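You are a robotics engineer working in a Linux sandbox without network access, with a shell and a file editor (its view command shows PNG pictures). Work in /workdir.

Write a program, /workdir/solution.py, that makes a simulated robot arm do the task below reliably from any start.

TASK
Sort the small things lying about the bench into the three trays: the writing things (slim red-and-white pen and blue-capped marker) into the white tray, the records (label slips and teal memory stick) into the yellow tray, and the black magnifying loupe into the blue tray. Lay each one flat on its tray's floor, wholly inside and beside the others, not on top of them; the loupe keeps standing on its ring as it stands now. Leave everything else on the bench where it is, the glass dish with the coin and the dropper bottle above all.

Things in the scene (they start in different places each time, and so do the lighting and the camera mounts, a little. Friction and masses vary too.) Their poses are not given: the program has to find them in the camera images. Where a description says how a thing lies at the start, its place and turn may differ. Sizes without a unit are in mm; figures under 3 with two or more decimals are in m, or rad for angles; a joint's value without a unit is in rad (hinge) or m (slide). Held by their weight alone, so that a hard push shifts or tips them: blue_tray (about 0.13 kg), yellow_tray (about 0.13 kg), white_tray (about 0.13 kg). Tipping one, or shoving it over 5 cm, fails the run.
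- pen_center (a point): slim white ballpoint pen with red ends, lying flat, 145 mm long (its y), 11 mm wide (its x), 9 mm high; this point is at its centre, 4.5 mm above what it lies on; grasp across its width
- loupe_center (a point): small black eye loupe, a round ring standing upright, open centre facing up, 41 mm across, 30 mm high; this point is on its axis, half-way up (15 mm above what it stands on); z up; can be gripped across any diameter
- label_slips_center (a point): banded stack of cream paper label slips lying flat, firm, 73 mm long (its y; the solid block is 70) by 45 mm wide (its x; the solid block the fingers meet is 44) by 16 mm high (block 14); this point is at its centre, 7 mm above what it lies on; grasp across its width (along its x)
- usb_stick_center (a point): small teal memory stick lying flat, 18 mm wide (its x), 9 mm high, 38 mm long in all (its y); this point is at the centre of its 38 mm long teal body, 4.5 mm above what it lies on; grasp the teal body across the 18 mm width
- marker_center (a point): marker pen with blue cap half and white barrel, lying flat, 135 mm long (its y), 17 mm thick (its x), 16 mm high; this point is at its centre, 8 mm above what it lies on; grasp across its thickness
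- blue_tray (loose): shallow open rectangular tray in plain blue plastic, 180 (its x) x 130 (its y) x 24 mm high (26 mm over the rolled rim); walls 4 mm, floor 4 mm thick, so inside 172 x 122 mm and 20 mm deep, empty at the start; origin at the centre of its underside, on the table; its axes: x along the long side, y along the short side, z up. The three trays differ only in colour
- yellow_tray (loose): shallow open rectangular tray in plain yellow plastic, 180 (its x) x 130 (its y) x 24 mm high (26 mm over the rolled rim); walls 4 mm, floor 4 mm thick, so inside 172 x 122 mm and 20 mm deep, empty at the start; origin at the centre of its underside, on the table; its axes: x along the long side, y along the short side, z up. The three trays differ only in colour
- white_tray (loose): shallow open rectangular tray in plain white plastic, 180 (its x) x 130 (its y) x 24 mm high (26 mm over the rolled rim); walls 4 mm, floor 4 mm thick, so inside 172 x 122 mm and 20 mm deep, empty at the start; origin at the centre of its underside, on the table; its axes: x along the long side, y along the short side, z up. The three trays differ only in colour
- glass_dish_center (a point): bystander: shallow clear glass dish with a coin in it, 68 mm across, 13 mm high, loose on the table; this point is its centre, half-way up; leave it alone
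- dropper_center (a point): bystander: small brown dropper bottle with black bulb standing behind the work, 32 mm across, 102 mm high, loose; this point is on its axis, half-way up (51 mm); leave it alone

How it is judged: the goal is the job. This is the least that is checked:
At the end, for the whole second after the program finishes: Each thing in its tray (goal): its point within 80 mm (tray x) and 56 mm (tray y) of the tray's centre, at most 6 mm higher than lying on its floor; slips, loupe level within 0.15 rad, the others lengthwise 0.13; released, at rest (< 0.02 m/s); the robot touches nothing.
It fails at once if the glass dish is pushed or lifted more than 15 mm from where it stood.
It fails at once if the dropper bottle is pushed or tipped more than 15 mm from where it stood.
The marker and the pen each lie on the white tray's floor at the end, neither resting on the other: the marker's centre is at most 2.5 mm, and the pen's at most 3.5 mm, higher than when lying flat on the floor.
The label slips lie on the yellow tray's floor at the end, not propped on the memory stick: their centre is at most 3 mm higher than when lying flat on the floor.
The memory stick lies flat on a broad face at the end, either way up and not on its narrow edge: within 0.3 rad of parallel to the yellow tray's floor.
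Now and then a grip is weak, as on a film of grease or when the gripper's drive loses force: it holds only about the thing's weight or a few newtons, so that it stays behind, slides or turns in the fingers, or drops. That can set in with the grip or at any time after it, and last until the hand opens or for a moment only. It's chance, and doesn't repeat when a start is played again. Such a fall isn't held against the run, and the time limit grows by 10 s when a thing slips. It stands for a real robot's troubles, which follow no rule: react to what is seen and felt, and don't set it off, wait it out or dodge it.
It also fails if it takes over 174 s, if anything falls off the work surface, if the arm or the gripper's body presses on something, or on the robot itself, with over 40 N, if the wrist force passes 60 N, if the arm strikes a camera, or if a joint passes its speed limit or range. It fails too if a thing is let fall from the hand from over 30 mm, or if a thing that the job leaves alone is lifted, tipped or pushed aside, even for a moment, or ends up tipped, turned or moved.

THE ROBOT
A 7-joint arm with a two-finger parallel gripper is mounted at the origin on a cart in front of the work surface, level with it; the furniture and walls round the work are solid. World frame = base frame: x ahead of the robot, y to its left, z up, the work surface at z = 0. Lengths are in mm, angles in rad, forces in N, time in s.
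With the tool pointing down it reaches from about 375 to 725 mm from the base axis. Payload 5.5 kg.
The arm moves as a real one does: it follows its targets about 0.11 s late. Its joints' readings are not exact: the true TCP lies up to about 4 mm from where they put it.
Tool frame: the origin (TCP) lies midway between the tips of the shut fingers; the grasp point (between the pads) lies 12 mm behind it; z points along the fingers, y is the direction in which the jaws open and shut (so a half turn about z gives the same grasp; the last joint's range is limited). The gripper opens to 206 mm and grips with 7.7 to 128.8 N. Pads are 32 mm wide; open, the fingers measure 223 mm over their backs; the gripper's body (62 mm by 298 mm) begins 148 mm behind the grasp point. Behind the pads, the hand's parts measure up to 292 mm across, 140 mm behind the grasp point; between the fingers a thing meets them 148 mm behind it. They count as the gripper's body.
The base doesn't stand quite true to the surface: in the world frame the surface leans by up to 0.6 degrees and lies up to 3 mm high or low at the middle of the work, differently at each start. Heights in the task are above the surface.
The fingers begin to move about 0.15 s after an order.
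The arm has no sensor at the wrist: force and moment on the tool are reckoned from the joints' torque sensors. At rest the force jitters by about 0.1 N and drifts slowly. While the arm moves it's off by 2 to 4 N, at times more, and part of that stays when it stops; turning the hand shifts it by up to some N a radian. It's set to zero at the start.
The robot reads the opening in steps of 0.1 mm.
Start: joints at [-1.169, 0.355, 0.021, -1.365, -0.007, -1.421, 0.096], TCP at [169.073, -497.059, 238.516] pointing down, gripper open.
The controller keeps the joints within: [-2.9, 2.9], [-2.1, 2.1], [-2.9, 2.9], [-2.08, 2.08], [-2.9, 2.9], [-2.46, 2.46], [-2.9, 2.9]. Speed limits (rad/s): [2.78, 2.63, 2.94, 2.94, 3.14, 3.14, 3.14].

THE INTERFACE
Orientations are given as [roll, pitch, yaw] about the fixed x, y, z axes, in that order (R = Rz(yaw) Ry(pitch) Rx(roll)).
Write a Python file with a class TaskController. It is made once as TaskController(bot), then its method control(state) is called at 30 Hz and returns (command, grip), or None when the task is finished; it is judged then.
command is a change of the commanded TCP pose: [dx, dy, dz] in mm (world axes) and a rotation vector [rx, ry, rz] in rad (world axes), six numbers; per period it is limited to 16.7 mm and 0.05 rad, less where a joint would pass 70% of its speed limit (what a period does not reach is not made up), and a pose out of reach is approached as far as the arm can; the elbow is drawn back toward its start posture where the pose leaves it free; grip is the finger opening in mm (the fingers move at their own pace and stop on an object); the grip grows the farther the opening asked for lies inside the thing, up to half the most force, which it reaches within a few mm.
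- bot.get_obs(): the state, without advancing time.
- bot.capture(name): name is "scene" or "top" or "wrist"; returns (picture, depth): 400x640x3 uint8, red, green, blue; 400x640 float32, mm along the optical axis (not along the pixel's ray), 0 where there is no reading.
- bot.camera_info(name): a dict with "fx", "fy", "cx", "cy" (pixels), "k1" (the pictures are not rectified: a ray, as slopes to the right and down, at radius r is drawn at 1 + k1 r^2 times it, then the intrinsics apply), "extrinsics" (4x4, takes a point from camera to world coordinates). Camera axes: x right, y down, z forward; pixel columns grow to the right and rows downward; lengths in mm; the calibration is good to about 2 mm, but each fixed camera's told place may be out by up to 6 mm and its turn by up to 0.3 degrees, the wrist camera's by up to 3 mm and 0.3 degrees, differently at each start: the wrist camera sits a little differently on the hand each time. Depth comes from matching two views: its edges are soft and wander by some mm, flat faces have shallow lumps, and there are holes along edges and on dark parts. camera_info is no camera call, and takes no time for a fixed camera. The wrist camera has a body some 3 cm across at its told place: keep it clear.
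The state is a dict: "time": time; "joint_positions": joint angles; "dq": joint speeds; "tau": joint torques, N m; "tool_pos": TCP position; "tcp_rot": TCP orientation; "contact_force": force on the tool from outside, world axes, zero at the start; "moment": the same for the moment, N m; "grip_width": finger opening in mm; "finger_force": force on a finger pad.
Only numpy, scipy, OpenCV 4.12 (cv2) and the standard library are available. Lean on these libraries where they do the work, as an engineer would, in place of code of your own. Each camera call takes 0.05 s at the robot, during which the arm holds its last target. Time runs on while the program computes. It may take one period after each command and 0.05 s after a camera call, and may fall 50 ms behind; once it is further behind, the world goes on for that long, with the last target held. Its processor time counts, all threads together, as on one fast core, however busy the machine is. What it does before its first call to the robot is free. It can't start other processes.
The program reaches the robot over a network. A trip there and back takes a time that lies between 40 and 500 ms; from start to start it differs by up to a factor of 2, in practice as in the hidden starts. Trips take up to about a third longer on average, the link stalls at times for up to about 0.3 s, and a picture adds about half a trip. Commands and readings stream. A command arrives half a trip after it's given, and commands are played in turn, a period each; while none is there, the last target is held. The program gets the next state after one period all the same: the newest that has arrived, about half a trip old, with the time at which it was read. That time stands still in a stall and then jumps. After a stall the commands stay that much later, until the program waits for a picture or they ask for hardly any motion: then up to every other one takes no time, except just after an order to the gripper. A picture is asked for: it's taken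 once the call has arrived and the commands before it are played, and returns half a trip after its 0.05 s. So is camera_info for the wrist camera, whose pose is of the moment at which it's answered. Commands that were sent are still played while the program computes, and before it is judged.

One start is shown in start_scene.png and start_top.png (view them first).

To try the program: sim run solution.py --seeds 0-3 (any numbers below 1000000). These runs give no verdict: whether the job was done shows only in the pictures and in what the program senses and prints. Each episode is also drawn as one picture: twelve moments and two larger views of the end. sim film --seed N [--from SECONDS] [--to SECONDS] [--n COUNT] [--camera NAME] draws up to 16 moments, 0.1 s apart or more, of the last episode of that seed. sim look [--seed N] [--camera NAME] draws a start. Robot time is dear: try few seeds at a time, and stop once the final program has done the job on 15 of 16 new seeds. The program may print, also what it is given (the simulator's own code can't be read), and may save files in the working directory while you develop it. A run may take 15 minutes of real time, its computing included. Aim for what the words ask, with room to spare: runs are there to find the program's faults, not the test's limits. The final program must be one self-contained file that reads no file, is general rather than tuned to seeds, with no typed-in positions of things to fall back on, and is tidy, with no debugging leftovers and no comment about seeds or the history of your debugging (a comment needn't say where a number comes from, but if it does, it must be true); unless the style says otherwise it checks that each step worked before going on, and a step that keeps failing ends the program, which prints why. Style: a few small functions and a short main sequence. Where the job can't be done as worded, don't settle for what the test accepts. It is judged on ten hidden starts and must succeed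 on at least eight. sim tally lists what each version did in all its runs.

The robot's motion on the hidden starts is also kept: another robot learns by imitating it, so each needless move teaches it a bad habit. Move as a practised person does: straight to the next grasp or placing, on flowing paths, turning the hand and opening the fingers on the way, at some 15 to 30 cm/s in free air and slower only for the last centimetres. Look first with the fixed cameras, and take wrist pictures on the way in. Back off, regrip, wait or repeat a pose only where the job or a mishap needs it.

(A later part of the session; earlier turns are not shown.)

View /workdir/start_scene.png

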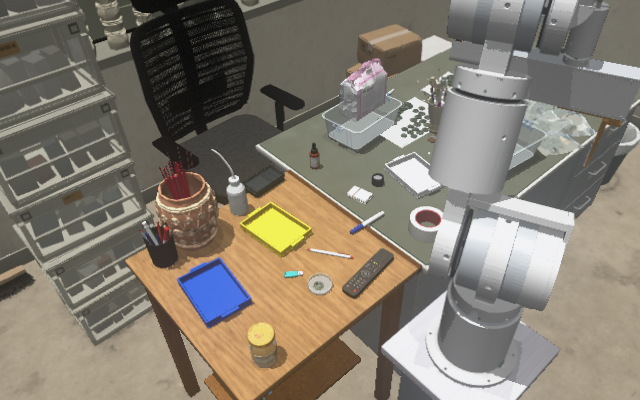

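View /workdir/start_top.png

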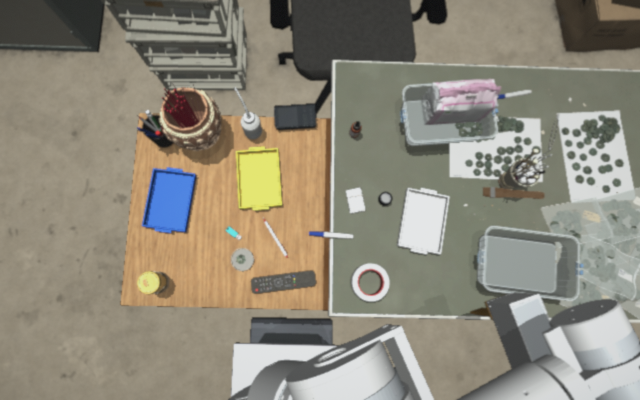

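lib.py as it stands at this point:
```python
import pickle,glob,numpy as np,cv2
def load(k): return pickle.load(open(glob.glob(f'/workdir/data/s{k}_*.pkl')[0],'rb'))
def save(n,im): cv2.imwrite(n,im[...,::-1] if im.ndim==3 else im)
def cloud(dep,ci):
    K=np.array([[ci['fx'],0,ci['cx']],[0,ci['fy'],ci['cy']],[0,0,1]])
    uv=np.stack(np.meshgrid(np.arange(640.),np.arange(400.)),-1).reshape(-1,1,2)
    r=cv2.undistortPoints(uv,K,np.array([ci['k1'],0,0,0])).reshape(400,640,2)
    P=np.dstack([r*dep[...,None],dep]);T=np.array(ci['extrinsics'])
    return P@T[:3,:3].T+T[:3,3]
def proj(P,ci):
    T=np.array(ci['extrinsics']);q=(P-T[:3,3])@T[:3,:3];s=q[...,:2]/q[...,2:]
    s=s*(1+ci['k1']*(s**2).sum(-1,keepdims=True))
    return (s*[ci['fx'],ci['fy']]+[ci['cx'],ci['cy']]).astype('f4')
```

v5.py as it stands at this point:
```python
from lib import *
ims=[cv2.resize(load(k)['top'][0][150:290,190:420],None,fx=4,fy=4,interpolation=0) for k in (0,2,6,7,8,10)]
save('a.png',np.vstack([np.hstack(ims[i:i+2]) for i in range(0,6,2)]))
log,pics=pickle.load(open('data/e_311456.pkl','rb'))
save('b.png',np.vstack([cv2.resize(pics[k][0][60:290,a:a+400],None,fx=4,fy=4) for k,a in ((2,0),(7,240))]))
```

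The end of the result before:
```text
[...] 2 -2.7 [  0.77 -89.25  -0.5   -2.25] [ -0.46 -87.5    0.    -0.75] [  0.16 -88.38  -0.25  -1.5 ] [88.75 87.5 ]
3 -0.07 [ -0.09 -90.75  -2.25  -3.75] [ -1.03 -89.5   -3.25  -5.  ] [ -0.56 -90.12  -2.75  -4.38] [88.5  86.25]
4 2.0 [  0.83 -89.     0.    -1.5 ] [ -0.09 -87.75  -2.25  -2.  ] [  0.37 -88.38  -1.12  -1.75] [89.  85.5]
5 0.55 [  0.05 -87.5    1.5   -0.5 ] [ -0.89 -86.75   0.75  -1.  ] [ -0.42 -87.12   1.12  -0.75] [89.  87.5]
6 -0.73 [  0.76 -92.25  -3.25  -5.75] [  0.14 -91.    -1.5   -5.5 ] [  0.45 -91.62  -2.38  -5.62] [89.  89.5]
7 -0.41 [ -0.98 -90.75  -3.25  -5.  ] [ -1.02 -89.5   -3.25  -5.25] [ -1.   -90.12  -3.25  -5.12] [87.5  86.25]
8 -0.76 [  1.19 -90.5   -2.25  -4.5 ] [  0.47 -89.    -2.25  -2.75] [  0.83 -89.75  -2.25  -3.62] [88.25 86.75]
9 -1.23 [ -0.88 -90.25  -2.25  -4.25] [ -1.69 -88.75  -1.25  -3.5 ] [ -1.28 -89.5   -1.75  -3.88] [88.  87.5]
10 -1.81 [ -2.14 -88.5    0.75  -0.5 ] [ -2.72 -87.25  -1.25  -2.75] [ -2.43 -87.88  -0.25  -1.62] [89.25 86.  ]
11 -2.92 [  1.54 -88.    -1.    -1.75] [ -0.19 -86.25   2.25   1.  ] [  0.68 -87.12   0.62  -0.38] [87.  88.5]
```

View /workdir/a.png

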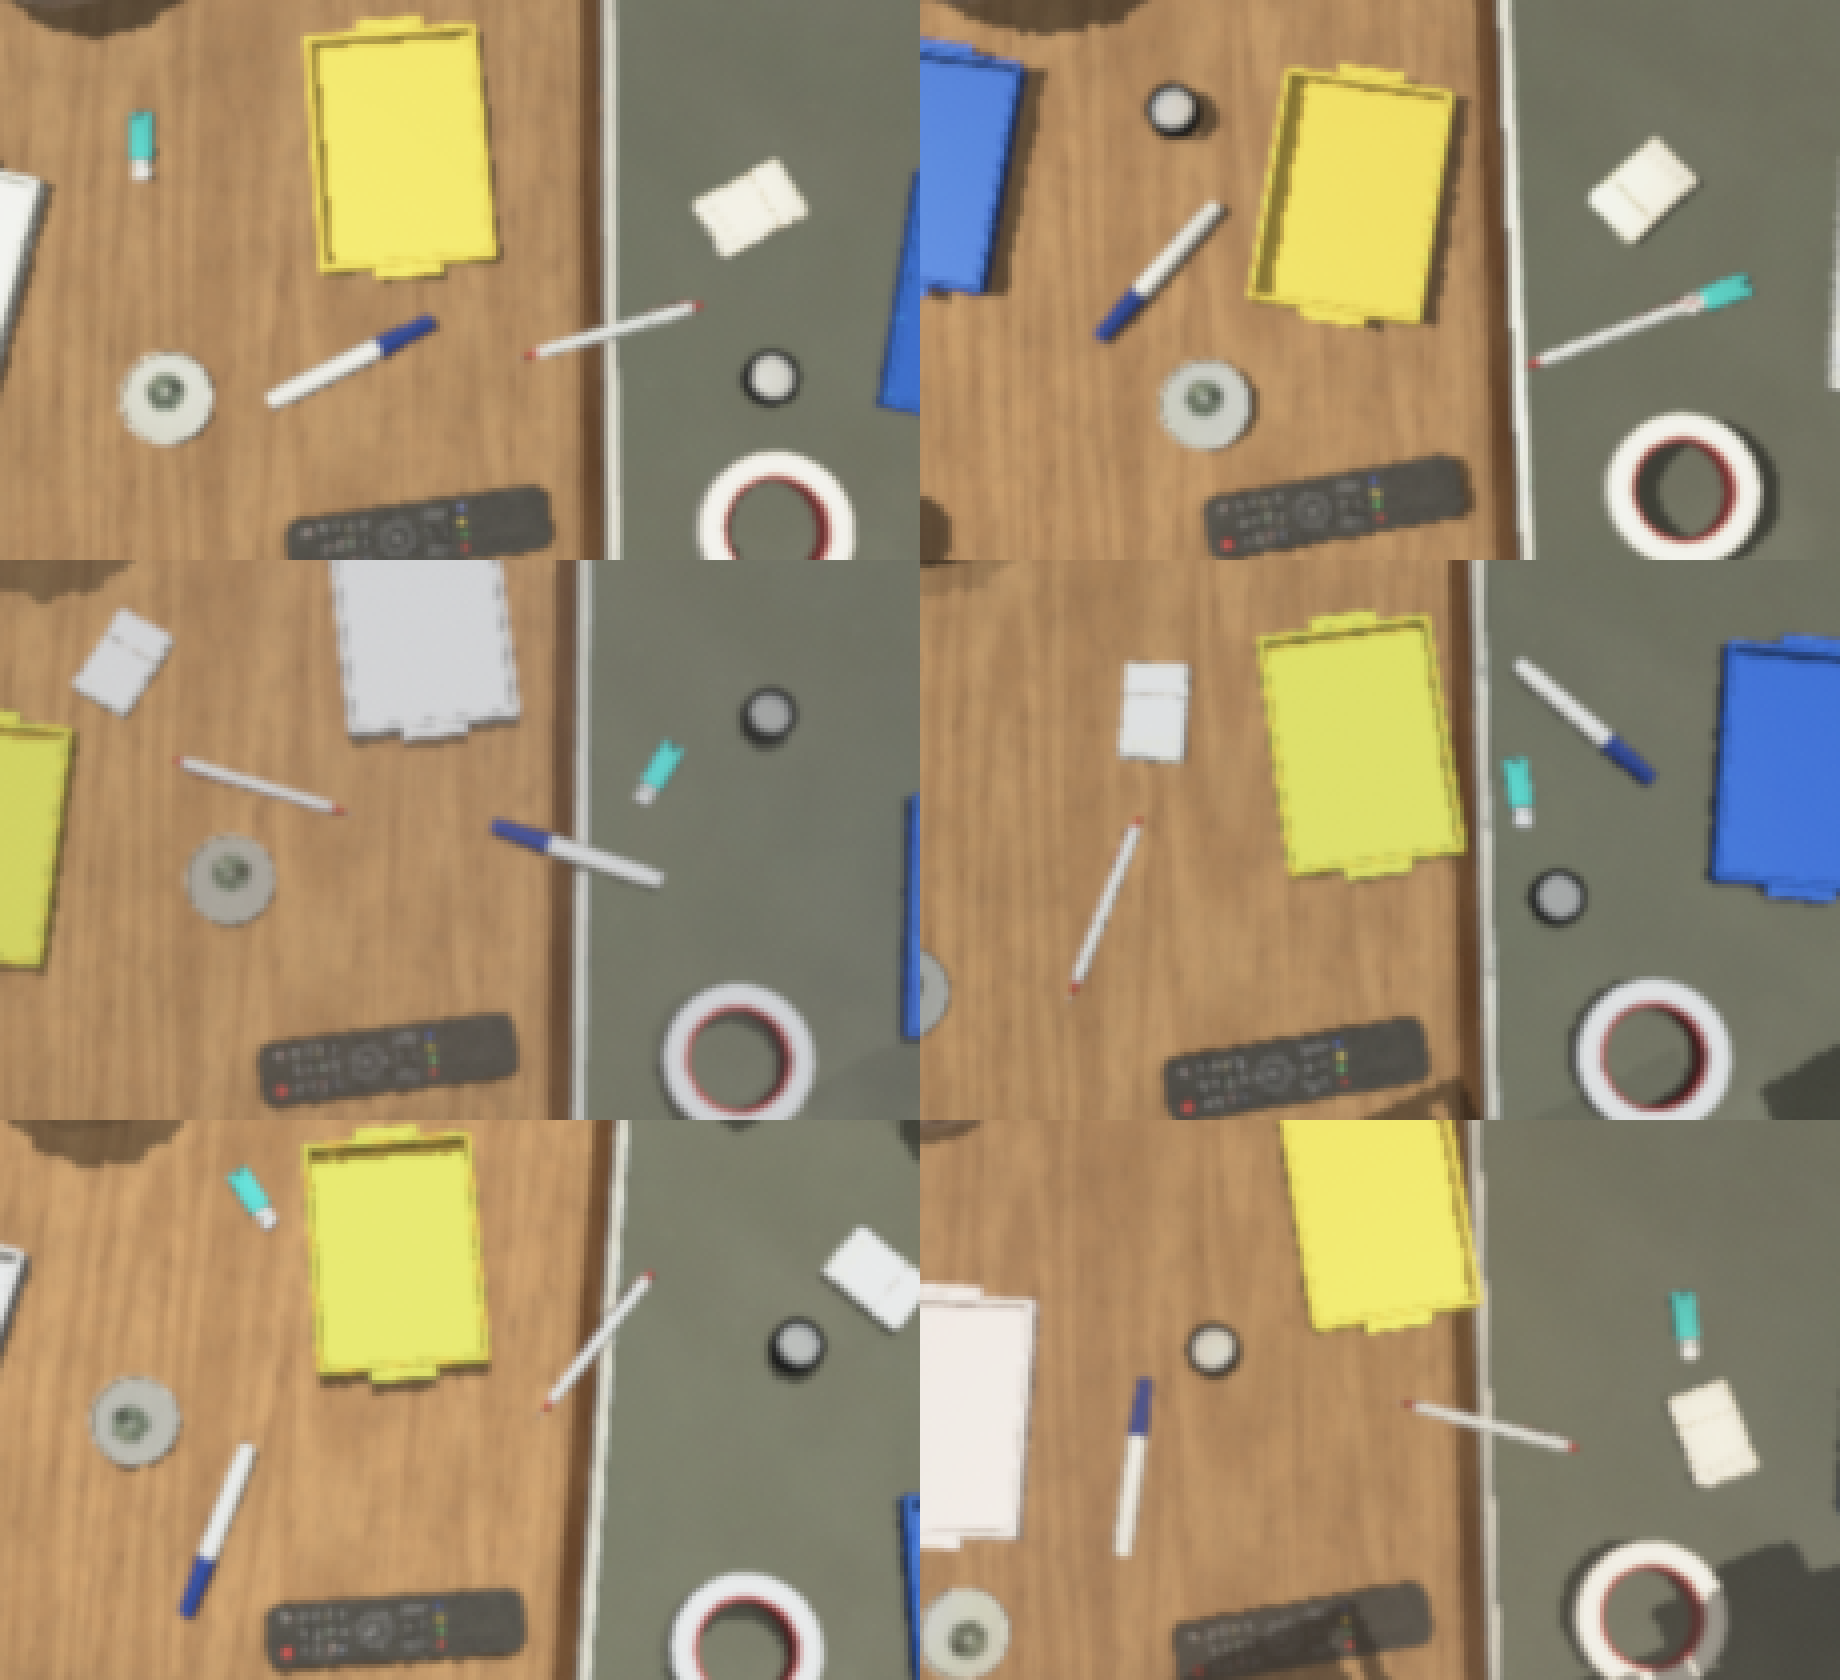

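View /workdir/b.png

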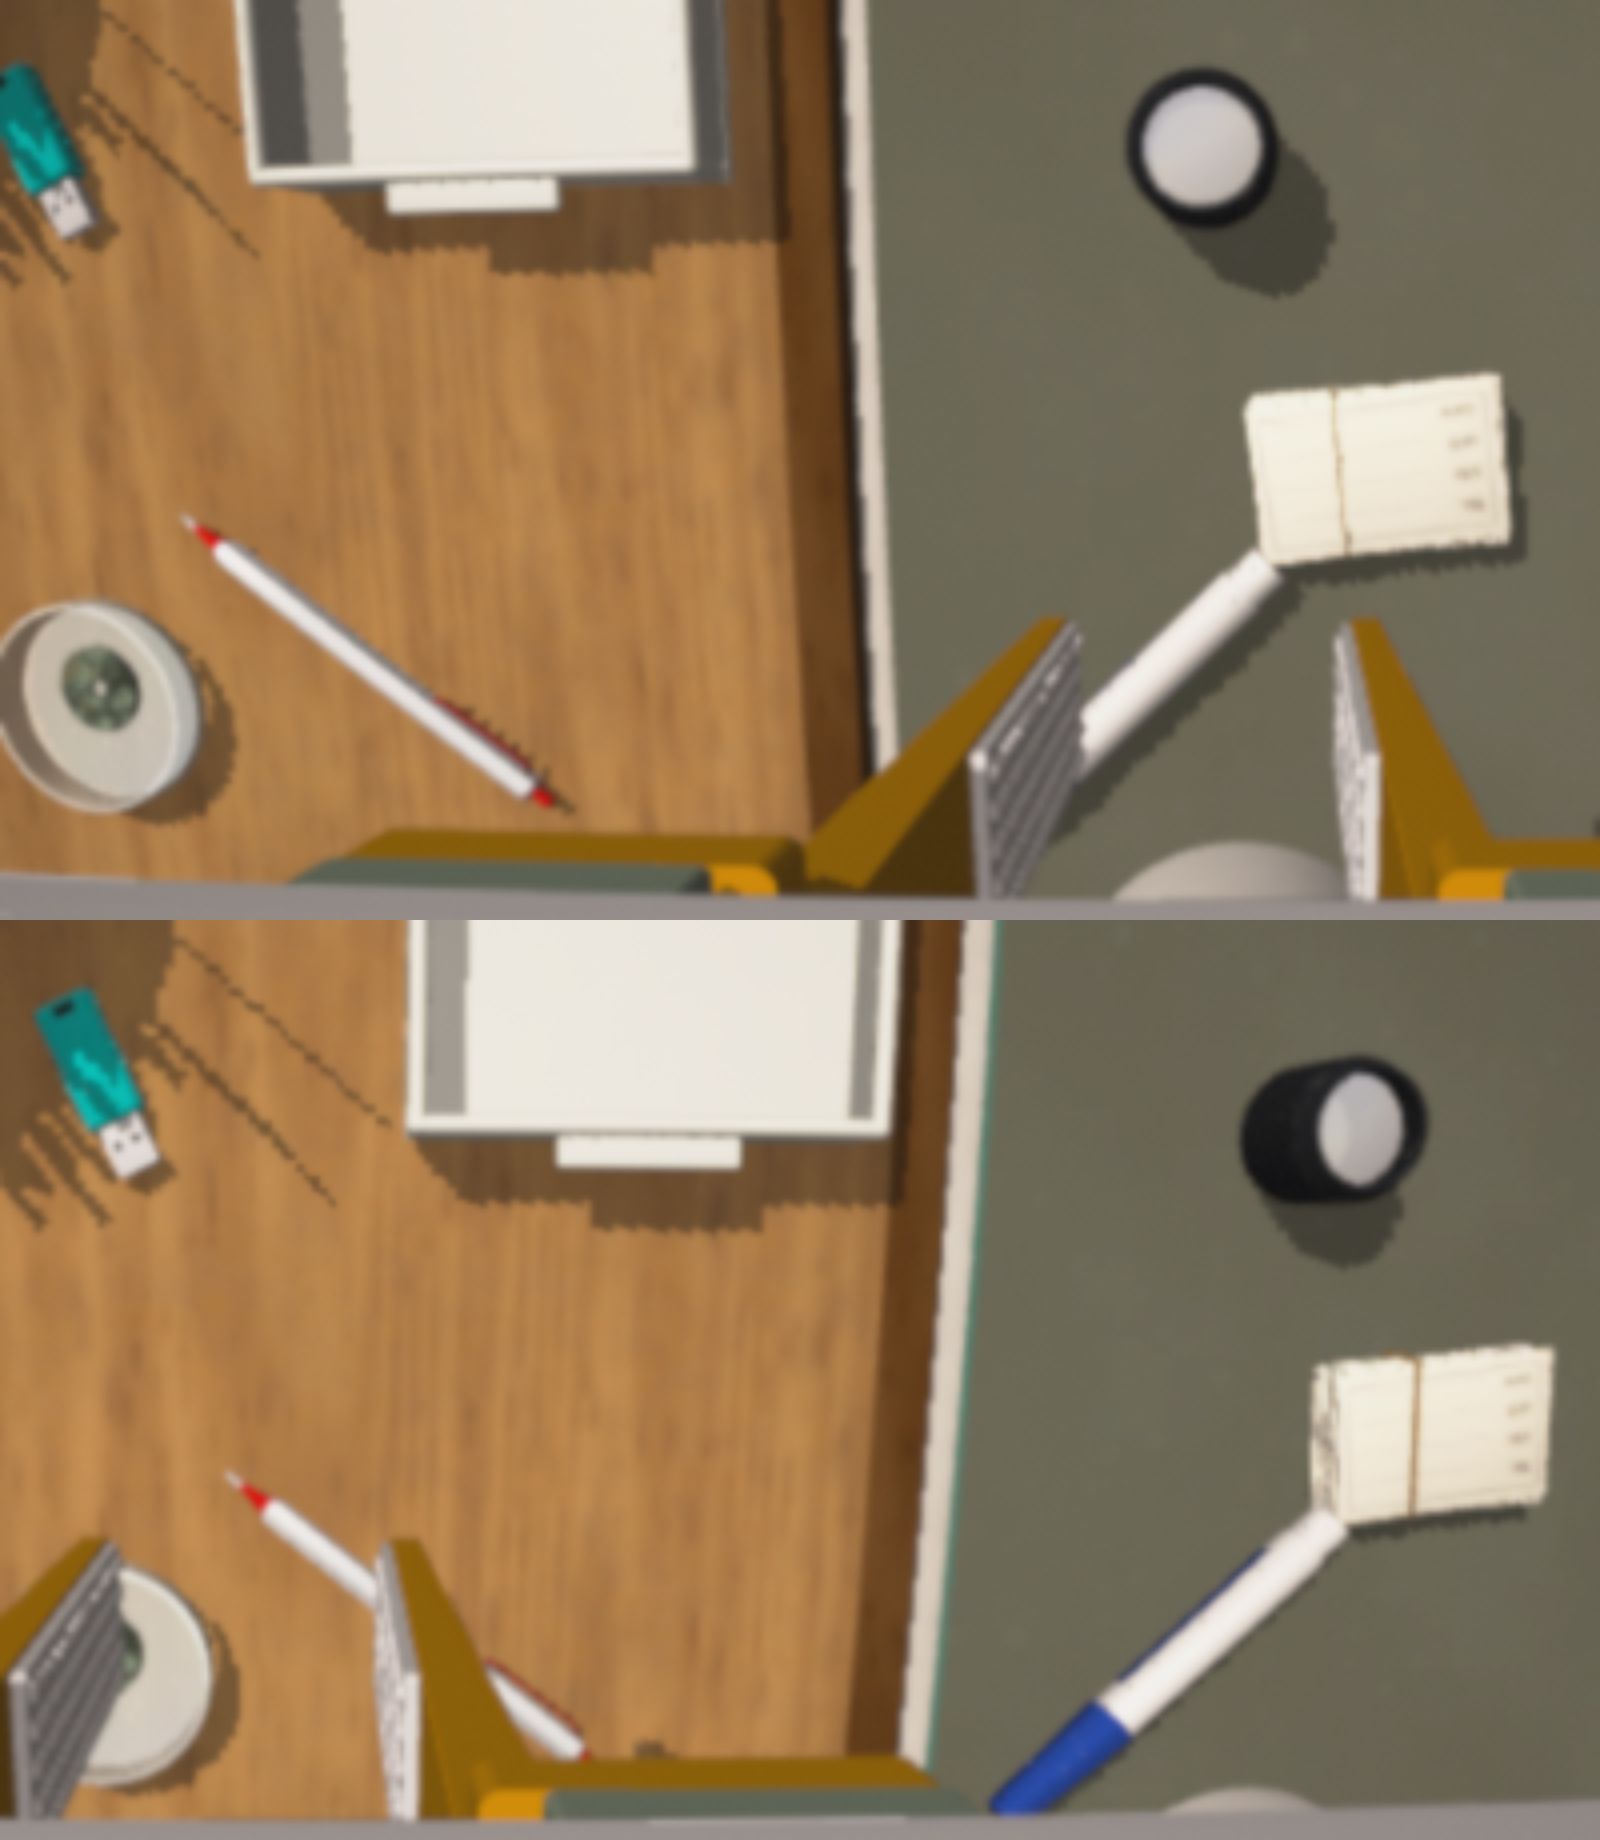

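```bash
cd /workdir; cat > solution.py <<'E'
"""Sort pen, marker, label slips, memory stick and loupe into their trays.

The top camera gives the layout; a wrist picture on the way in to each grasp and each
placing gives the exact place and height. Lengths are in mm, angles in rad. A pose on
the bench is (x, y, yaw), yaw along the thing's length; a hand pose is (x, y, z, yaw).
"""
from dataclasses import dataclass
from itertools import combinations, permutations

import cv2
import numpy as np
from scipy import optimize, signal
from scipy.spatial.transform import Rotation

cv2.setNumThreads(1)

RATE = 30
CRUISE, VERTICAL, CREEP, TURN = 270.0, 150.0, 35.0, 1.1     # mm/s; TURN in rad/s
BLEND = signal.windows.hann(17)[1:-1] / 8                   # rounds the corners of a path
REACH = (380.0, 725.0)
LOOK_HEIGHT, LOOK_BACK = 70.0, 25.0     # where the fingers leave the target in view
FINGER_GAP = 8.0                        # between each open finger and the thing
SQUEEZE = 2.0                           # opening asked for, inside the thing
SET_DOWN_GAP = 0.7
TRAY_FLOOR, TRAY_INSIDE = 4.0, (86.0, 61.0)
BODY_SIDE, PAD_TOP = 31.0, -89.1        # tool x of the body's side, tool z of the pads' top
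HAND_PARTS = [(110, 22, 90), (148, 33, 150), (230, 90, 70)]  # height over tips, half x, half y
CELL, CORNER, GRID = 2.0, np.array([100.0, -780.0]), (400, 720)   # map of the bench
FOUND = 0.2                             # least score of a match
ATTEMPTS = 4


class Failure(Exception):
    """The job can't go on."""


# ---------------------------------------------------------------- shapes

def patch(x0, x1, half_width, nx, ny):
    """Points filling a rectangle."""
    ys = np.linspace(-half_width, half_width, ny)
    return np.array([(x, y) for x in np.linspace(x0, x1, nx) for y in ys])


def ring(radius):
    angles = np.arange(16) * np.pi / 8
    return radius * np.c_[np.cos(angles), np.sin(angles)]


def outline(length, width, n_side, n_end, step=2.5):
    """Pairs of points just inside and just outside a rectangle's edge."""
    sides = patch(4 - length / 2, length / 2 - 4, width / 2, n_side, 2)
    ends = patch(-length / 2, length / 2, max(width / 2 - 5, 0), 2, n_end)
    edge = np.r_[sides, ends]
    normal = np.r_[np.sign(sides) * [0, 1], np.sign(ends) * [1, 0]]
    return edge - step * normal, edge + step * normal


def to_world(poses, points):
    """Points of a shape, laid at one pose or at each of many."""
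    x, y, yaw = np.moveaxis(np.float32(poses), -1, 0)[..., None]
    u, v = np.float32(points).T
    return np.stack([x + np.cos(yaw) * u - np.sin(yaw) * v,
                     y + np.sin(yaw) * u + np.cos(yaw) * v], -1)


def outside(points, pose, half_x, half_y):
    """How far each point lies outside a rectangle at pose; negative inside."""
    dx, dy = (points[:, :2] - pose[:2]).T
    c, s = np.cos(pose[-1]), np.sin(pose[-1])
    return np.maximum(abs(c * dx + s * dy) - half_x, abs(c * dy - s * dx) - half_y)


@dataclass(eq=False)
class Shape:
    name: str
    size: tuple             # length, width, height
    colours: list           # (colour, points that show it); the first covers the centre
    edge: tuple             # points inside and outside the edge
    tray: "Shape" = None
    slots: tuple = ()       # poses in the tray that leave room for its neighbour
    tips: float = 2.0       # fingertips' height over its underside when held
    is_round: bool = False
    pose: np.ndarray = None

    @property
    def opening(self):
        return self.size[1] + 2 * FINGER_GAP


def make_shapes():
    """The three trays and the five things."""
    rim = outline(176, 126, 9, 6, 0)[0]
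    beside_rim = np.r_[outline(176, 126, 9, 6, 8)]
    white, yellow, blue = trays = [
        Shape(f"{colour} tray", (180, 130, 18), [(colour, patch(-78, 78, 53, 5, 4))],
              (np.r_[rim, rim], beside_rim))
        for colour in ("white", "yellow", "blue")]
    lanes = [(0, y, 0) for y in (-23, 23)]
    things = [
        Shape("pen", (145, 9, 8),
              [("white", patch(-56, 56, 0, 10, 1)), ("red", patch(-66, 66, 0, 2, 1))],
              outline(130, 9, 10, 1, 3.5), white, lanes),
        Shape("marker", (135, 16, 15),
              [("white", patch(-62, 18, 3, 6, 2)), ("blue", patch(30, 62, 2, 4, 2))],
              outline(135, 16, 8, 3, 3.5), white, lanes, 3.0),
        Shape("label slips", (73, 44, 15), [("white", patch(-30, 30, 17, 5, 4))],
              outline(72, 45, 6, 4), yellow,
              [(x, 0, a) for x in (-37, 37) for a in (0, np.pi / 2)], 3.0),
        Shape("memory stick", (38, 18, 9), [("teal", patch(-16, 16, 6, 5, 3))],
              outline(38, 18, 5, 2), yellow,
              [(x, 0, a) for x in (-44, 44) for a in (0, np.pi / 2)]),
        Shape("loupe", (41, 41, 28), [("any", ring(8)), ("black", ring(18))],
              (ring(17), ring(24)), blue, [(x, 0, 0) for x in (-30, 0, 30)], 8.0, True)]
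    return trays, things


# ---------------------------------------------------------------- seeing

def ramp(value, low, high):
    return np.clip((value - low) / (high - low), 0, 1)


def tool_frame(state):
    frame = np.eye(4)
    frame[:3, :3] = Rotation.from_euler("xyz", state["tcp_rot"]).as_matrix()
    frame[:3, 3] = state["tool_pos"]
    return frame


class Camera:
    """A lens and its mount: camera to world, or camera to tool for the wrist."""

    def __init__(self, info, base=np.eye(4)):
        self.matrix = np.array([[info["fx"], 0, info["cx"]], [0, info["fy"], info["cy"]], [0, 0, 1]])
        self.distortion = np.array([info["k1"], 0, 0, 0])
        self.mount = np.linalg.inv(base) @ info["extrinsics"]
        pixels = np.float32(np.mgrid[:640, :400].T).reshape(-1, 1, 2)
        slopes = cv2.undistortPoints(pixels, self.matrix, self.distortion)
        self.rays = cv2.convertPointsToHomogeneous(slopes).reshape(400, 640, 3)

    def points(self, depth):
        return cv2.transform(self.rays * depth[..., None], self.mount[:3])

    def pixels(self, points):
        local = cv2.transform(points, np.linalg.inv(self.mount)[:3]).reshape(-1, 3)
        pixels = cv2.projectPoints(local, np.zeros(3), np.zeros(3), self.matrix, self.distortion)[0]
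        return np.float32(pixels).reshape(*points.shape[:2], 2)


def mount_error(camera, picture, depth, opening):
    """By how much the wrist camera misplaces the open gripper, in tool axes."""
    x, y, z = camera.points(depth)[depth > 0].T
    dx = np.median(x[(abs(z + 185) < 12) & (abs(y) < 50)]) - BODY_SIDE
    along = PAD_TOP + np.arange(-10, 10, 0.1)
    pads = []
    for side in (-1, 1):
        face = np.median(y[(abs(side * y - opening / 2) < 7) & (abs(z + 45) < 35) & (abs(x - dx) < 10)])
        strip = np.array([[(dx + u, face, w) for w in along] for u in range(5, 14)])
        red, _, blue = cv2.remap(picture, camera.pixels(strip), None, cv2.INTER_LINEAR).mean(0).T
        grey = blue / red                   # steps up from the orange finger to the grey pad
        halfway = (grey[:30].mean() + grey[-30:].mean()) / 2
        pads.append((face, along[np.argmax(grey > halfway)] - PAD_TOP))
    return np.array([dx, *np.mean(pads, 0)])


def hand_pixels(points, opening):
    """Where a wrist picture shows the hand itself; points are in tool axes."""
    x, y, z = cv2.split(points)
    body = (abs(x) < 40) & (z < -45)
    fingers = (abs(x) < 20) & (abs(abs(y) - opening / 2 - 6) < 9) & (z < 5)
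    return cv2.dilate(np.uint8(body | fingers), np.ones((7, 7))) > 0


def bench_plane(points):
    """Coefficients of z = a x + b y + c for the bench top."""
    points = np.float64(points[abs(points[:, 2]) < 25])
    basis, z = np.c_[points[:, :2], np.ones(len(points))], points[:, 2]
    misfit = z - np.median(z)
    for tolerance in (8, 4, 2.5, 2, 1.5, 1.5, 1.5):
        near = abs(misfit) < tolerance
        plane = np.linalg.lstsq(basis[near], z[near], rcond=None)[0]
        misfit = z - basis @ plane
    return plane


def sample(layer, points):
    """A map layer's values at world points; NaN where nothing was seen."""
    cells = np.float32((points - np.float32(CORNER)) / CELL)[..., ::-1]
    values = cv2.remap(layer, cells.reshape(-1, cells.shape[-2], 2), None, cv2.INTER_LINEAR,
                       borderValue=np.nan)
    return values.reshape(points.shape[:-1])


class View:
    """One picture redrawn from straight above: height over the bench, and colours."""

    def __init__(self, picture, depth, points, hidden=False):
        solid = cv2.morphologyEx(depth, cv2.MORPH_CLOSE, np.ones((3, 3)))
        cliffs = cv2.morphologyEx(solid, cv2.MORPH_GRADIENT, np.ones((3, 3))) > 50
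        rows, columns = (np.int32(np.rint((points[..., k] - CORNER[k]) / CELL)) for k in (0, 1))
        good = ((depth > 0) & ~(cliffs | hidden) & (points[..., 2] > -40)
                & (rows >= 0) & (rows < GRID[0]) & (columns >= 0) & (columns < GRID[1]))
        points, cells = points[good], (rows * GRID[1] + columns)[good]
        self.plane = bench_plane(points[::23])

        def gather(weights):
            total = np.bincount(cells, weights, GRID[0] * GRID[1]).reshape(GRID)
            return cv2.GaussianBlur(np.float32(total), (3, 3), 0.55)

        count = gather(None)
        count[count < 0.05] = np.nan
        self.height = gather(points[:, 2] - self.bench(points.T)) / count
        self.rgb = cv2.merge([gather(channel) / count for channel in picture[good].T])
        self.dull = np.median(self.rgb[::4, ::4][abs(self.height[::4, ::4]) < 2].min(1))

    def bench(self, at):
        return self.plane[0] * at[0] + self.plane[1] * at[1] + self.plane[2]

    def colour(self, name):
        """How much each cell shows the named colour, from 0 to 1."""
        r, g, b = cv2.split(self.rgb)
        least, most = np.minimum(np.minimum(r, g), b), np.maximum(np.maximum(r, g), b) + 1
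        return {
            "any": lambda: ramp(most, 0, 1),
            "white": lambda: ramp(least / self.dull, 0.9, 1.9) * ramp(least / most, 0.5, 0.7),
            "black": lambda: ramp(most / self.dull, 1.3, 0.7),
            "red": lambda: ramp(np.minimum(r - g, r - 2 * g + b) / most, -0.03, 0.3),
            "teal": lambda: ramp((np.minimum(g, b) - r - abs(g - b)) / most, 0, 0.3),
            "blue": lambda: ramp((b - np.maximum(r, g)) / most, 0.05, 0.3),
            "yellow": lambda: ramp((g - b - 2 * np.maximum(r - g, 0)) / most, 0.1, 0.3),
        }[name]()

    def find(self, shape, near=(0, 0), radius=REACH[1] + 30, yaws=None):
        """The pose within radius of near that best fits the shape, or None."""
        layers = [self.colour(name) for name, _ in shape.colours]
        own = layers[shape.is_round]

        def mean(values, unseen):
            return np.where(np.isnan(values), unseen, values).mean(-1)

        def colouring(poses):
            shares = [mean(sample(layer, to_world(poses, points)), 0.4)
                      for layer, (_, points) in zip(layers, shape.colours)]
            return np.prod(shares, 0) ** (1 / len(shares))

        def score(poses):
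            inner, outer = (to_world(poses, points) for points in shape.edge)
            step = (sample(self.height, inner) - sample(self.height, outer)) / shape.size[2]
            relief = np.minimum(ramp(step, 0, 1), ramp(step, 2, 1.3))
            contrast = ramp(sample(own, inner) - sample(own, outer), 0, 1)
            return colouring(poses) * mean(0.6 * relief + 0.4 * contrast, 0.2)

        stride = 1 if shape.size[1] < 12 else 2 if shape.tray else 3
        likely = (layers[0] > 0.15) & (self.height < 60)
        if shape.tray:
            likely &= self.height > 0.3 * shape.size[2]
        if radius < 50:
            likely[:] = True
        centres = np.argwhere(likely[::stride, ::stride]) * stride * CELL + CORNER
        centres = centres[np.linalg.norm(centres - near[:2], axis=1) < radius][:32000]
        if not len(centres):
            return None
        if shape.is_round:
            yaws = [0]
        elif yaws is None:
            yaws = np.radians(np.arange(0, 360, 5))
        starts = []
        for yaw in yaws:
            poses = np.c_[centres, np.full(len(centres), yaw)]
            starts.extend(poses[np.argsort(-colouring(poses))[:300]])
        start = starts[np.argmax(score(starts))]
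        simplex = start + np.r_[np.zeros((1, 3)), np.diag([3, 3, 0.05])]
        fit = optimize.minimize(lambda pose: -score(pose), start, method="Nelder-Mead",
                                options=dict(initial_simplex=simplex, xatol=0.1, fatol=1e-3))
        self.score = -fit.fun
        return fit.x if -fit.fun > FOUND else None
E
cat > t1.py <<'E'
from lib import *
import solution as S,time,sys
np.set_printoptions(linewidth=250,precision=2,suppress=True)
def draw(v,shapes):
    im=cv2.resize(np.nan_to_num(v.rgb).astype('u1'),None,fx=2,fy=2)
    for s in shapes:
        if s.pose is None: continue
        l,w=s.size[0]/2,s.size[1]/2
        p=(S.to_world(s.pose,[(l,w),(l,-w),(-l,-w),(-l,w)])-S.CORNER)[:,::-1]+.5
        cv2.polylines(im,[np.int32(p*16)],True,(255,0,255),1,cv2.LINE_AA,4)
    return im[::-1,::-1][100:650,150:1250]
if __name__=='__main__':
  out=[]
  for k in range(12):
    d=load(k);im,dep,ci=d['top'];t=time.process_time();c=S.Camera(ci);v=S.View(im,dep,c.points(dep));tr,th=S.make_shapes();ts=[time.process_time()-t];sc=[]
    for s in tr+th:
        t=time.process_time();s.pose=v.find(s);sc.append(v.score);ts.append(time.process_time()-t)
    out.append(cv2.resize(draw(v,tr+th),None,fx=.6,fy=.6,interpolation=cv2.INTER_AREA))
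    s2=[]
    for s in tr+th:
        if s.pose is None: continue
        h,r=v.height.copy(),v.rgb.copy();m=(S.outside(np.argwhere(np.ones(S.GRID))*2+S.CORNER,s.pose,s.size[0]/2,s.size[1]/2)<5).reshape(S.GRID)
        v.height[m]=np.nan;v.rgb[m]=np.nan;v.score=0;v.find(s);s2.append(v.score);v.height,v.rgb=h,r
    w=S.Camera(d['wrist'][2],S.tool_frame(d['st']))
    print(k,np.array(sc),np.array(s2),np.array(ts),S.mount_error(w,*d['wrist'][:2],d['st']['grip_width']))
  save('a.png',np.vstack([np.hstack(out[i:i+3]) for i in range(0,12,3)]))
  log,pics=pickle.load(open('data/e_311456.pkl','rb'))
  for p in pics: print(p[4]['tool_pos'],p[4]['joint_positions'])
E
python3 t1.py
```

View /workdir/a.png

```text
0 [0.4  0.48 0.45 0.6  0.53 0.47 0.48 0.38] [0.13 0.06 0.04 0.35 0.26 0.33 0.03 0.22] [0.08 0.43 0.42 0.28 0.57 0.19 0.18 0.03 0.02] [-1.95  0.27 -0.5 ]
1 [0.42 0.44 0.5  0.5  0.52 0.46 0.52 0.31] [0.14 0.06 0.04 0.24 0.2  0.39 0.   0.23] [0.06 0.4  0.49 0.26 0.67 0.29 0.24 0.04 0.03] [-1.46 -2.54 -0.35]
2 [0.47 0.44 0.43 0.5  0.58 0.48 0.63 0.36] [0.15 0.06 0.05 0.28 0.21 0.35 0.   0.21] [0.06 0.41 0.5  0.29 0.61 0.27 0.24 0.04 0.03] [-2.7   0.07  0.7 ]
3 [0.42 0.38 0.47 0.5  0.53 0.45 0.57 0.38] [0.13 0.05 0.03 0.25 0.16 0.34 0.06 0.24] [0.07 0.49 0.25 0.26 0.56 0.22 0.19 0.03 0.02] [-0.07 -0.54 -1.3 ]
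4 [0.47 0.46 0.46 0.56 0.59 0.45 0.51 0.42] [0.1  0.06 0.04 0.31 0.21 0.37 0.06 0.25] [0.07 0.39 0.36 0.23 0.5  0.26 0.22 0.03 0.03] [2.   0.38 0.6 ]
5 [0.43 0.37 0.5  0.54 0.57 0.47 0.54 0.48] [0.13 0.06 0.04 0.28 0.16 0.29 0.01 0.27] [0.05 0.33 0.39 0.27 0.71 0.21 0.2  0.04 0.02] [ 0.55 -0.47  1.95]
6 [0.43 0.44 0.45 0.58 0.49 0.44 0.64 0.39] [0.12 0.06 0.04 0.28 0.16 0.38 0.06 0.21] [0.05 0.37 0.27 0.31 0.63 0.31 0.25 0.05 0.03] [-0.73  0.46 -2.55]
7 [0.42 0.53 0.51 0.53 0.53 0.5  0.65 0.44] [0.11 0.05 0.04 0.27 0.23 0.4  0.08 0.23] [0.07 0.34 0.43 0.27 0.6  0.27 0.24 0.05 0.04] [-0.41 -1.01 -0.95]
8 [0.43 0.47 0.39 0.44 0.54 0.44 0.55 0.35] [0.13 0.06 0.06 0.31 0.26 0.38 0.05 0.22] [0.06 0.38 0.46 0.3  0.55 0.22 0.17 0.03 0.02] [-0.76  0.85 -0.7 ]
9 [0.44 0.37 0.47 0.57 0.54 0.47 0.61 0.43] [0.12 0.07 0.05 0.33 0.17 0.36 0.1  0.2 ] [0.05 0.36 0.35 0.27 0.6  0.26 0.22 0.08 0.02] [-1.23 -1.32 -0.55]
10 [0.46 0.49 0.41 0.55 0.5  0.49 0.54 0.18] [0.17 0.06 0.06 0.27 0.14 0.38 0.07] [0.06 0.42 0.35 0.3  0.76 0.33 0.26 0.04 0.03] [-1.81 -2.43  1.2 ]
11 [0.45 0.39 0.42 0.6  0.5  0.43 0.47 0.31] [0.17 0.06 0.08 0.31 0.16 0.37 0.   0.23] [0.06 0.46 0.41 0.29 0.66 0.3  0.23 0.03 0.03] [-2.92  0.64  1.9 ]
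[ 168.97 -496.67  238.1 ] [-1.17  0.36  0.02 -1.37 -0.01 -1.42  0.1 ]
[ 470.34 -230.68  130.48] [-0.53  0.37  0.23 -1.64 -0.09 -1.14 -0.28]
[ 470.26 -230.2   130.39] [-0.53  0.37  0.23 -1.64 -0.09 -1.14 -0.28]
[ 649.35 -290.64  129.05] [-0.5   0.79  0.33 -0.93 -0.23 -1.46 -0.23]
[ 649.52 -290.14  129.93] [-0.5   0.78  0.33 -0.93 -0.23 -1.46 -0.23]
[ 650.04 -290.26   12.47] [-0.47  0.87  0.24 -1.08 -0.19 -1.21 -0.24]
[480.08  79.29 130.46] [ 0.23  0.34  0.04 -1.69 -0.01 -1.11  0.27]
[480.04  79.53 130.43] [ 0.23  0.34  0.04 -1.69 -0.01 -1.11  0.27]
[550.12 129.26 130.11] [ 0.26  0.49  0.08 -1.46 -0.04 -1.19  0.35]
[549.79 129.51 130.12] [ 0.26  0.49  0.08 -1.46 -0.04 -1.19  0.35]
[399.05 249.25 130.77] [ 0.63  0.31  0.04 -1.74 -0.02 -1.09  0.67]
[400.07 249.37 130.4 ] [ 0.62  0.31  0.04 -1.74 -0.01 -1.09  0.67]
[400.08 249.55  12.42] [ 0.66  0.48 -0.01 -1.88  0.   -0.79  0.65]
[400.1  249.6  130.43] [ 0.72  0.34 -0.08 -1.7   0.03 -1.1   0.63]
```

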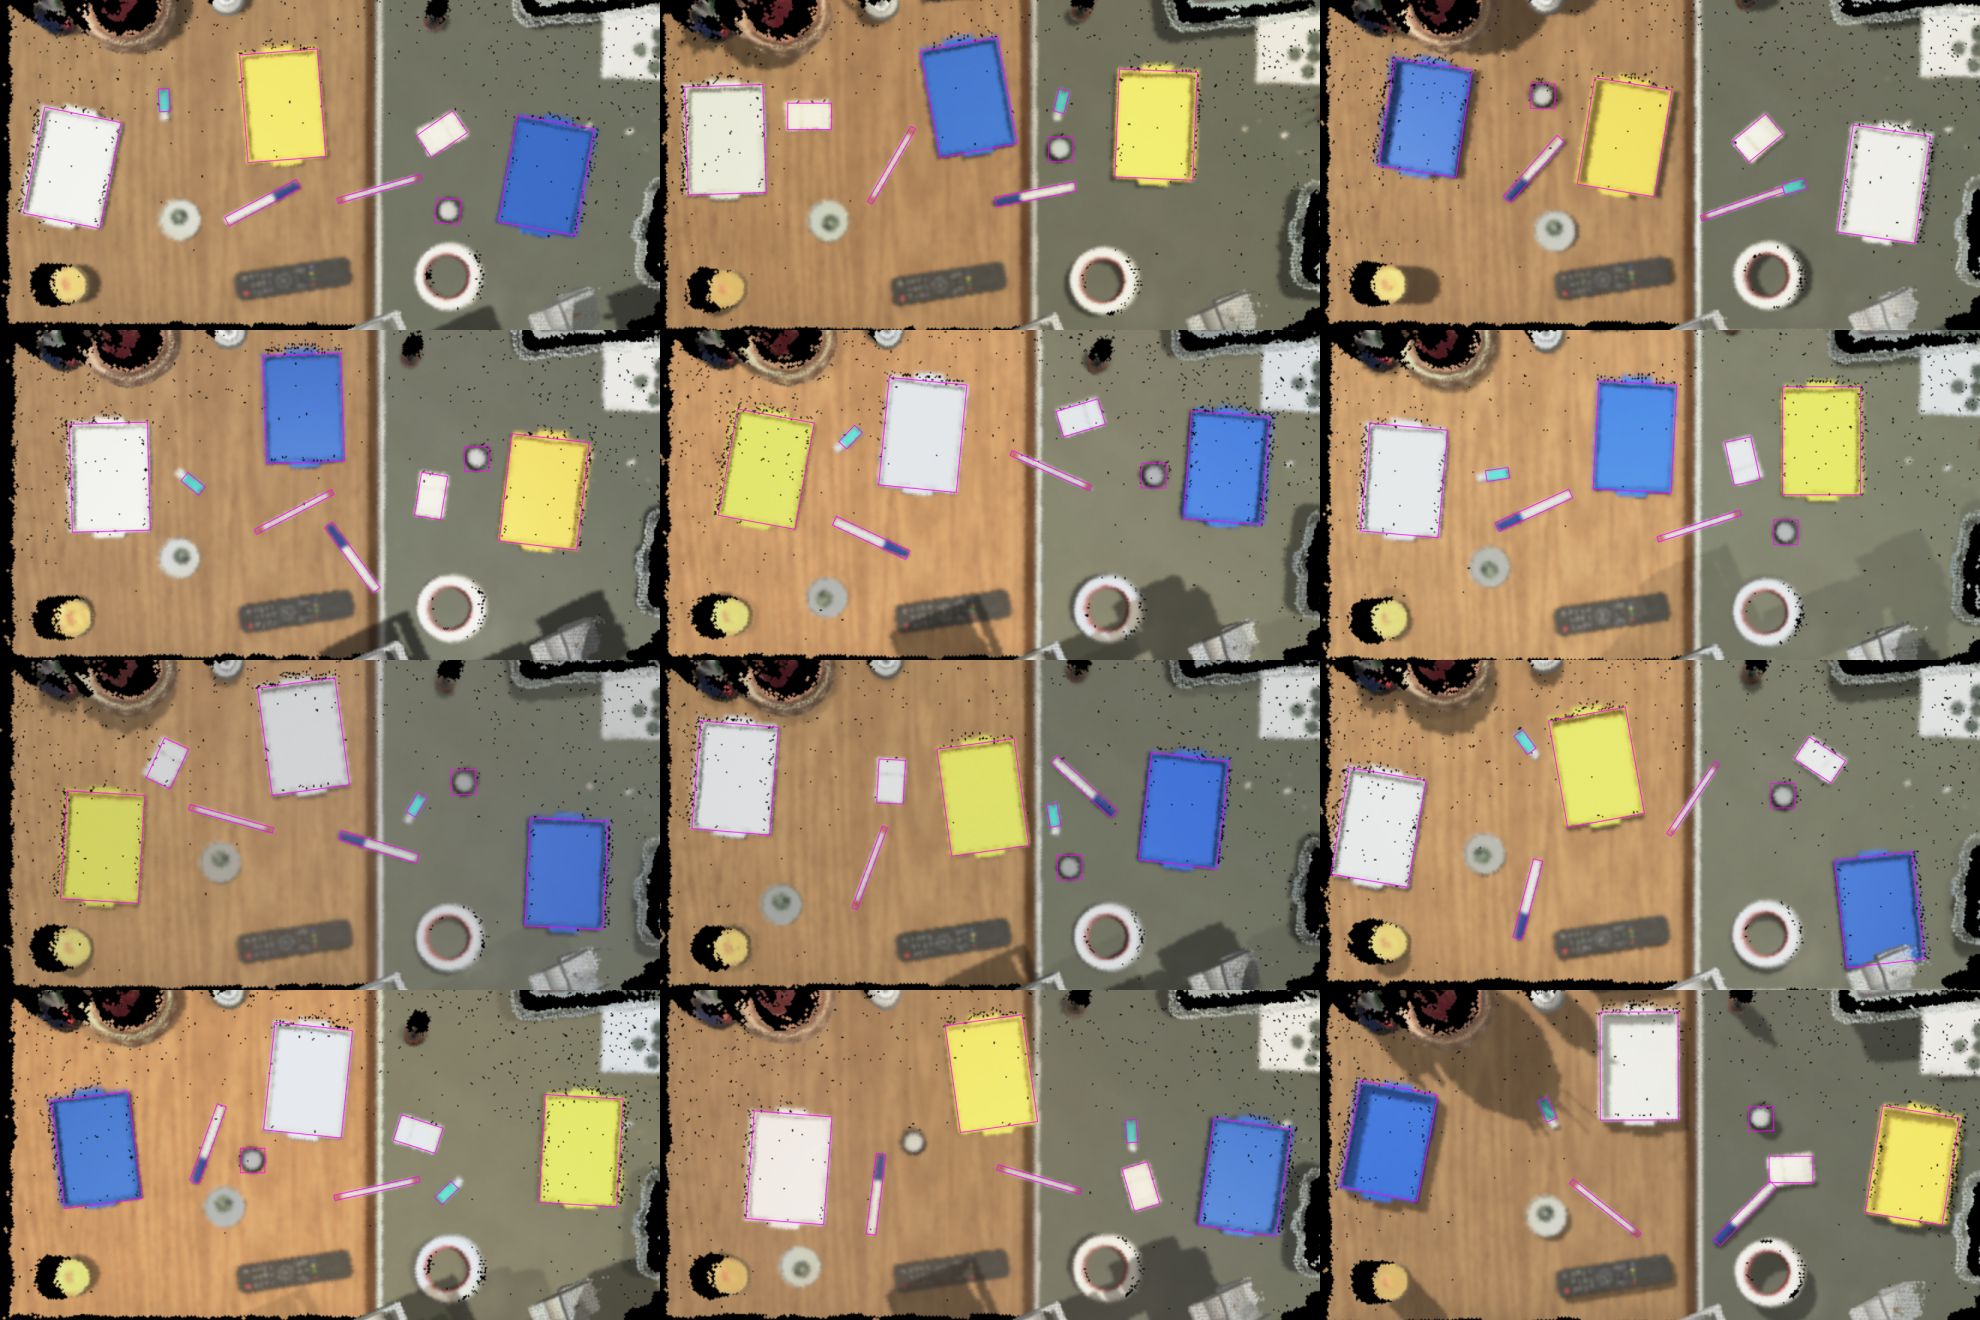

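```bash
cd /workdir; python3 - <<'E'
s=open('solution.py').read()
a=s.index('    def find(self')
s=s[:a]+'''    def find(self, shape, near=(0, 0), radius=REACH[1], yaws=np.radians(np.arange(0, 180, 5))):
        """The pose within radius of near that best fits the shape, or None."""
        _, width, tall = shape.size
        plausible = ramp(self.height, tall + 32, tall + 12)
        if shape.tray and tall > 12:
            plausible *= ramp(self.height, 0.25 * tall, 0.55 * tall)
        layers = [self.colour(name) * plausible for name, _ in shape.colours]

        def mean(values, unseen):
            return np.where(np.isnan(values), unseen, values).mean(-1)

        def colouring(poses):
            shares = [mean(sample(layer, to_world(poses, points)), 0.3)
                      for layer, (_, points) in zip(layers, shape.colours)]
            return np.prod(shares, 0) ** (1 / len(shares))

        def score(poses):
            inner, outer = (to_world(poses, points) for points in shape.edge)
            step = (sample(self.height, inner) - sample(self.height, outer)) / tall
            relief = np.minimum(ramp(step, 0, 1), ramp(step, 2, 1.3))
            contrast = ramp(sample(layers[0], inner) - sample(layers[0], outer), 0, 1)
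            return colouring(poses) * mean(0.6 * relief + 0.4 * contrast, 0.2)

        blob = np.nan_to_num(layers[0] * (1 + bool(shape.tray) * ramp(self.height, 0, tall + 4)))
        core, around = (cv2.blur(blob, (int(k * width / CELL) | 1,) * 2) for k in (0.7, 2))
        stride = 1 + (width > 12) + (width > 50)
        centres = np.argwhere((core - around)[::stride, ::stride] > 0.15) * stride * CELL + CORNER
        centres = centres[np.linalg.norm(centres - near[:2], axis=1) < radius]
        if not len(centres):
            return None
        starts = []
        for yaw in np.r_[yaws, yaws + np.pi] if shape.has_cap else yaws:
            poses = np.c_[centres, np.full(len(centres), yaw)]
            starts.append(poses[np.argsort(-colouring(poses))[:60]])
        starts = np.concatenate(starts)
        start = starts[np.argmax(score(starts))]
        simplex = start + np.r_[np.zeros((1, 3)), np.diag([3, 3, 0.05])]
        fit = optimize.minimize(lambda pose: -score(pose), start, method="Nelder-Mead",
                                options=dict(initial_simplex=simplex, xatol=0.1, fatol=1e-3))
        self.score = -fit.fun
        return fit.x if -fit.fun > FOUND else None
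'''
s=s.replace("    is_round: bool = False\n","    is_round: bool = False\n    has_cap: bool = False   # looks different after a half turn\n")
s=s.replace("white, lanes, 3.0)","white, lanes, 3.0, has_cap=True)")
s=s.replace("(ring(17), ring(24)), blue, [(x, 0, 0) for x in (-30, 0, 30)], 8.0, True)","(ring(17), ring(24)), blue, [(x, 0, 0) for x in (-30, 0, 30)], 8.0, is_round=True)")
s=s.replace('("black", ring(18))','("black", ring(17))').replace("ramp(most / self.dull, 1.3, 0.7)","ramp(most / self.dull, 1.7, 0.8)")
s=s.replace("count < 0.05","count < 0.015")
open('solution.py','w').write(s)
E
python3 t1.py | head -12
cat > t2.py <<'E'
from lib import *
from scipy.optimize import least_squares
log,pics=pickle.load(open('data/e_311456.pkl','rb'))
P=np.array([l[0]['tool_pos'] for l in log]);q=np.array([l[0]['joint_positions'][3] for l in log]);r=np.hypot(P[:,0],P[:,1])
f=lambda p,q,z:np.sqrt(p[0]**2+p[1]**2+2*p[0]*p[1]*np.cos(q)-(z+p[2])**2)
o=least_squares(lambda p:f(p,q,P[:,2])-r,[450,400,170]);print(o.x,o.fun.std())
for z in (0,70,150,240): print(z,f(o.x,2.08,z),f(o.x,.5,z))
E
python3 t2.py
```

```text
0 [0.44 0.47 0.48 0.6  0.57 0.58 0.48 0.3 ] [0.11 0.   0.   0.21 0.22 0.18 0.   0.28] [0.05 0.05 0.04 0.05 0.13 0.12 0.06 0.02 0.13] [-1.95  0.27 -0.5 ]
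1 [0.46 0.46 0.52 0.5  0.54 0.56 0.52 0.27] [0.1  0.05 0.   0.22 0.15 0.18 0.   0.18] [0.04 0.05 0.04 0.04 0.1  0.08 0.05 0.03 0.2 ] [-1.46 -2.54 -0.35]
2 [0.49 0.44 0.48 0.5  0.57 0.57 0.63 0.3 ] [0.11 0.04 0.   0.28 0.13 0.17 0.   0.6 ] [0.06 0.07 0.06 0.06 0.16 0.14 0.07 0.03 0.2 ] [-2.7   0.07  0.7 ]
3 [0.45 0.4  0.5  0.51 0.53 0.58 0.57 0.3 ] [0.1  0.   0.   0.29 0.1  0.28 0.   0.34] [0.05 0.05 0.04 0.03 0.09 0.07 0.05 0.02 0.11] [-0.07 -0.54 -1.3 ]
4 [0.49 0.53 0.49 0.56 0.58 0.58 0.51 0.62] [0.08 0.05 0.   0.3  0.13 0.2  0.   0.2 ] [0.04 0.04 0.03 0.03 0.08 0.06 0.04 0.02 0.17] [2.   0.38 0.6 ]
5 [0.47 0.39 0.52 0.54 0.57 0.6  0.54 0.71] [0.11 0.   0.   0.28 0.13 0.23 0.   0.19] [0.05 0.06 0.05 0.05 0.1  0.07 0.04 0.03 0.18] [ 0.55 -0.47  1.95]
6 [0.44 0.51 0.49 0.58 0.5  0.54 0.64 0.71] [0.1  0.   0.   0.27 0.09 0.22 0.   0.26] [0.06 0.07 0.04 0.04 0.08 0.06 0.04 0.02 0.13] [-0.73  0.46 -2.55]
7 [0.47 0.53 0.52 0.53 0.51 0.57 0.65 0.3 ] [0.1  0.   0.   0.22 0.15 0.18 0.   0.69] [0.07 0.07 0.06 0.05 0.12 0.11 0.05 0.02 0.15] [-0.41 -1.01 -0.95]
8 [0.45 0.49 0.4  0.44 0.52 0.55 0.56 0.58] [0.1  0.   0.   0.28 0.26 0.19 0.   0.33] [0.05 0.04 0.03 0.04 0.09 0.08 0.07 0.03 0.19] [-0.76  0.85 -0.7 ]
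9 [0.44 0.42 0.56 0.57 0.51 0.57 0.61 0.66] [0.11 0.   0.   0.3  0.15 0.23 0.   0.3 ] [0.07 0.07 0.05 0.06 0.13 0.11 0.06 0.03 0.16] [-1.23 -1.32 -0.55]
10 [0.47 0.52 0.46 0.55 0.53 0.61 0.54 0.24] [0.1  0.   0.   0.26 0.13 0.29 0.   0.29] [0.06 0.07 0.05 0.05 0.13 0.13 0.08 0.03 0.18] [-1.81 -2.43  1.2 ]
11 [0.47 0.41 0.48 0.6  0.48 0.51 0.47 0.33] [0.11 0.   0.   0.25 0.19 0.26 0.   0.23] [0.07 0.07 0.05 0.05 0.17 0.13 0.08 0.03 0.17] [-2.92  0.64  1.9 ]
[422.35594213 422.35521165 146.05291954] 8.063032305664787
0 401.89397753663553 805.314097930569
70 369.0140382761314 789.4196523968519
150 308.5496610251467 763.0300914539617
240 183.884115142777 721.6823365909343
```

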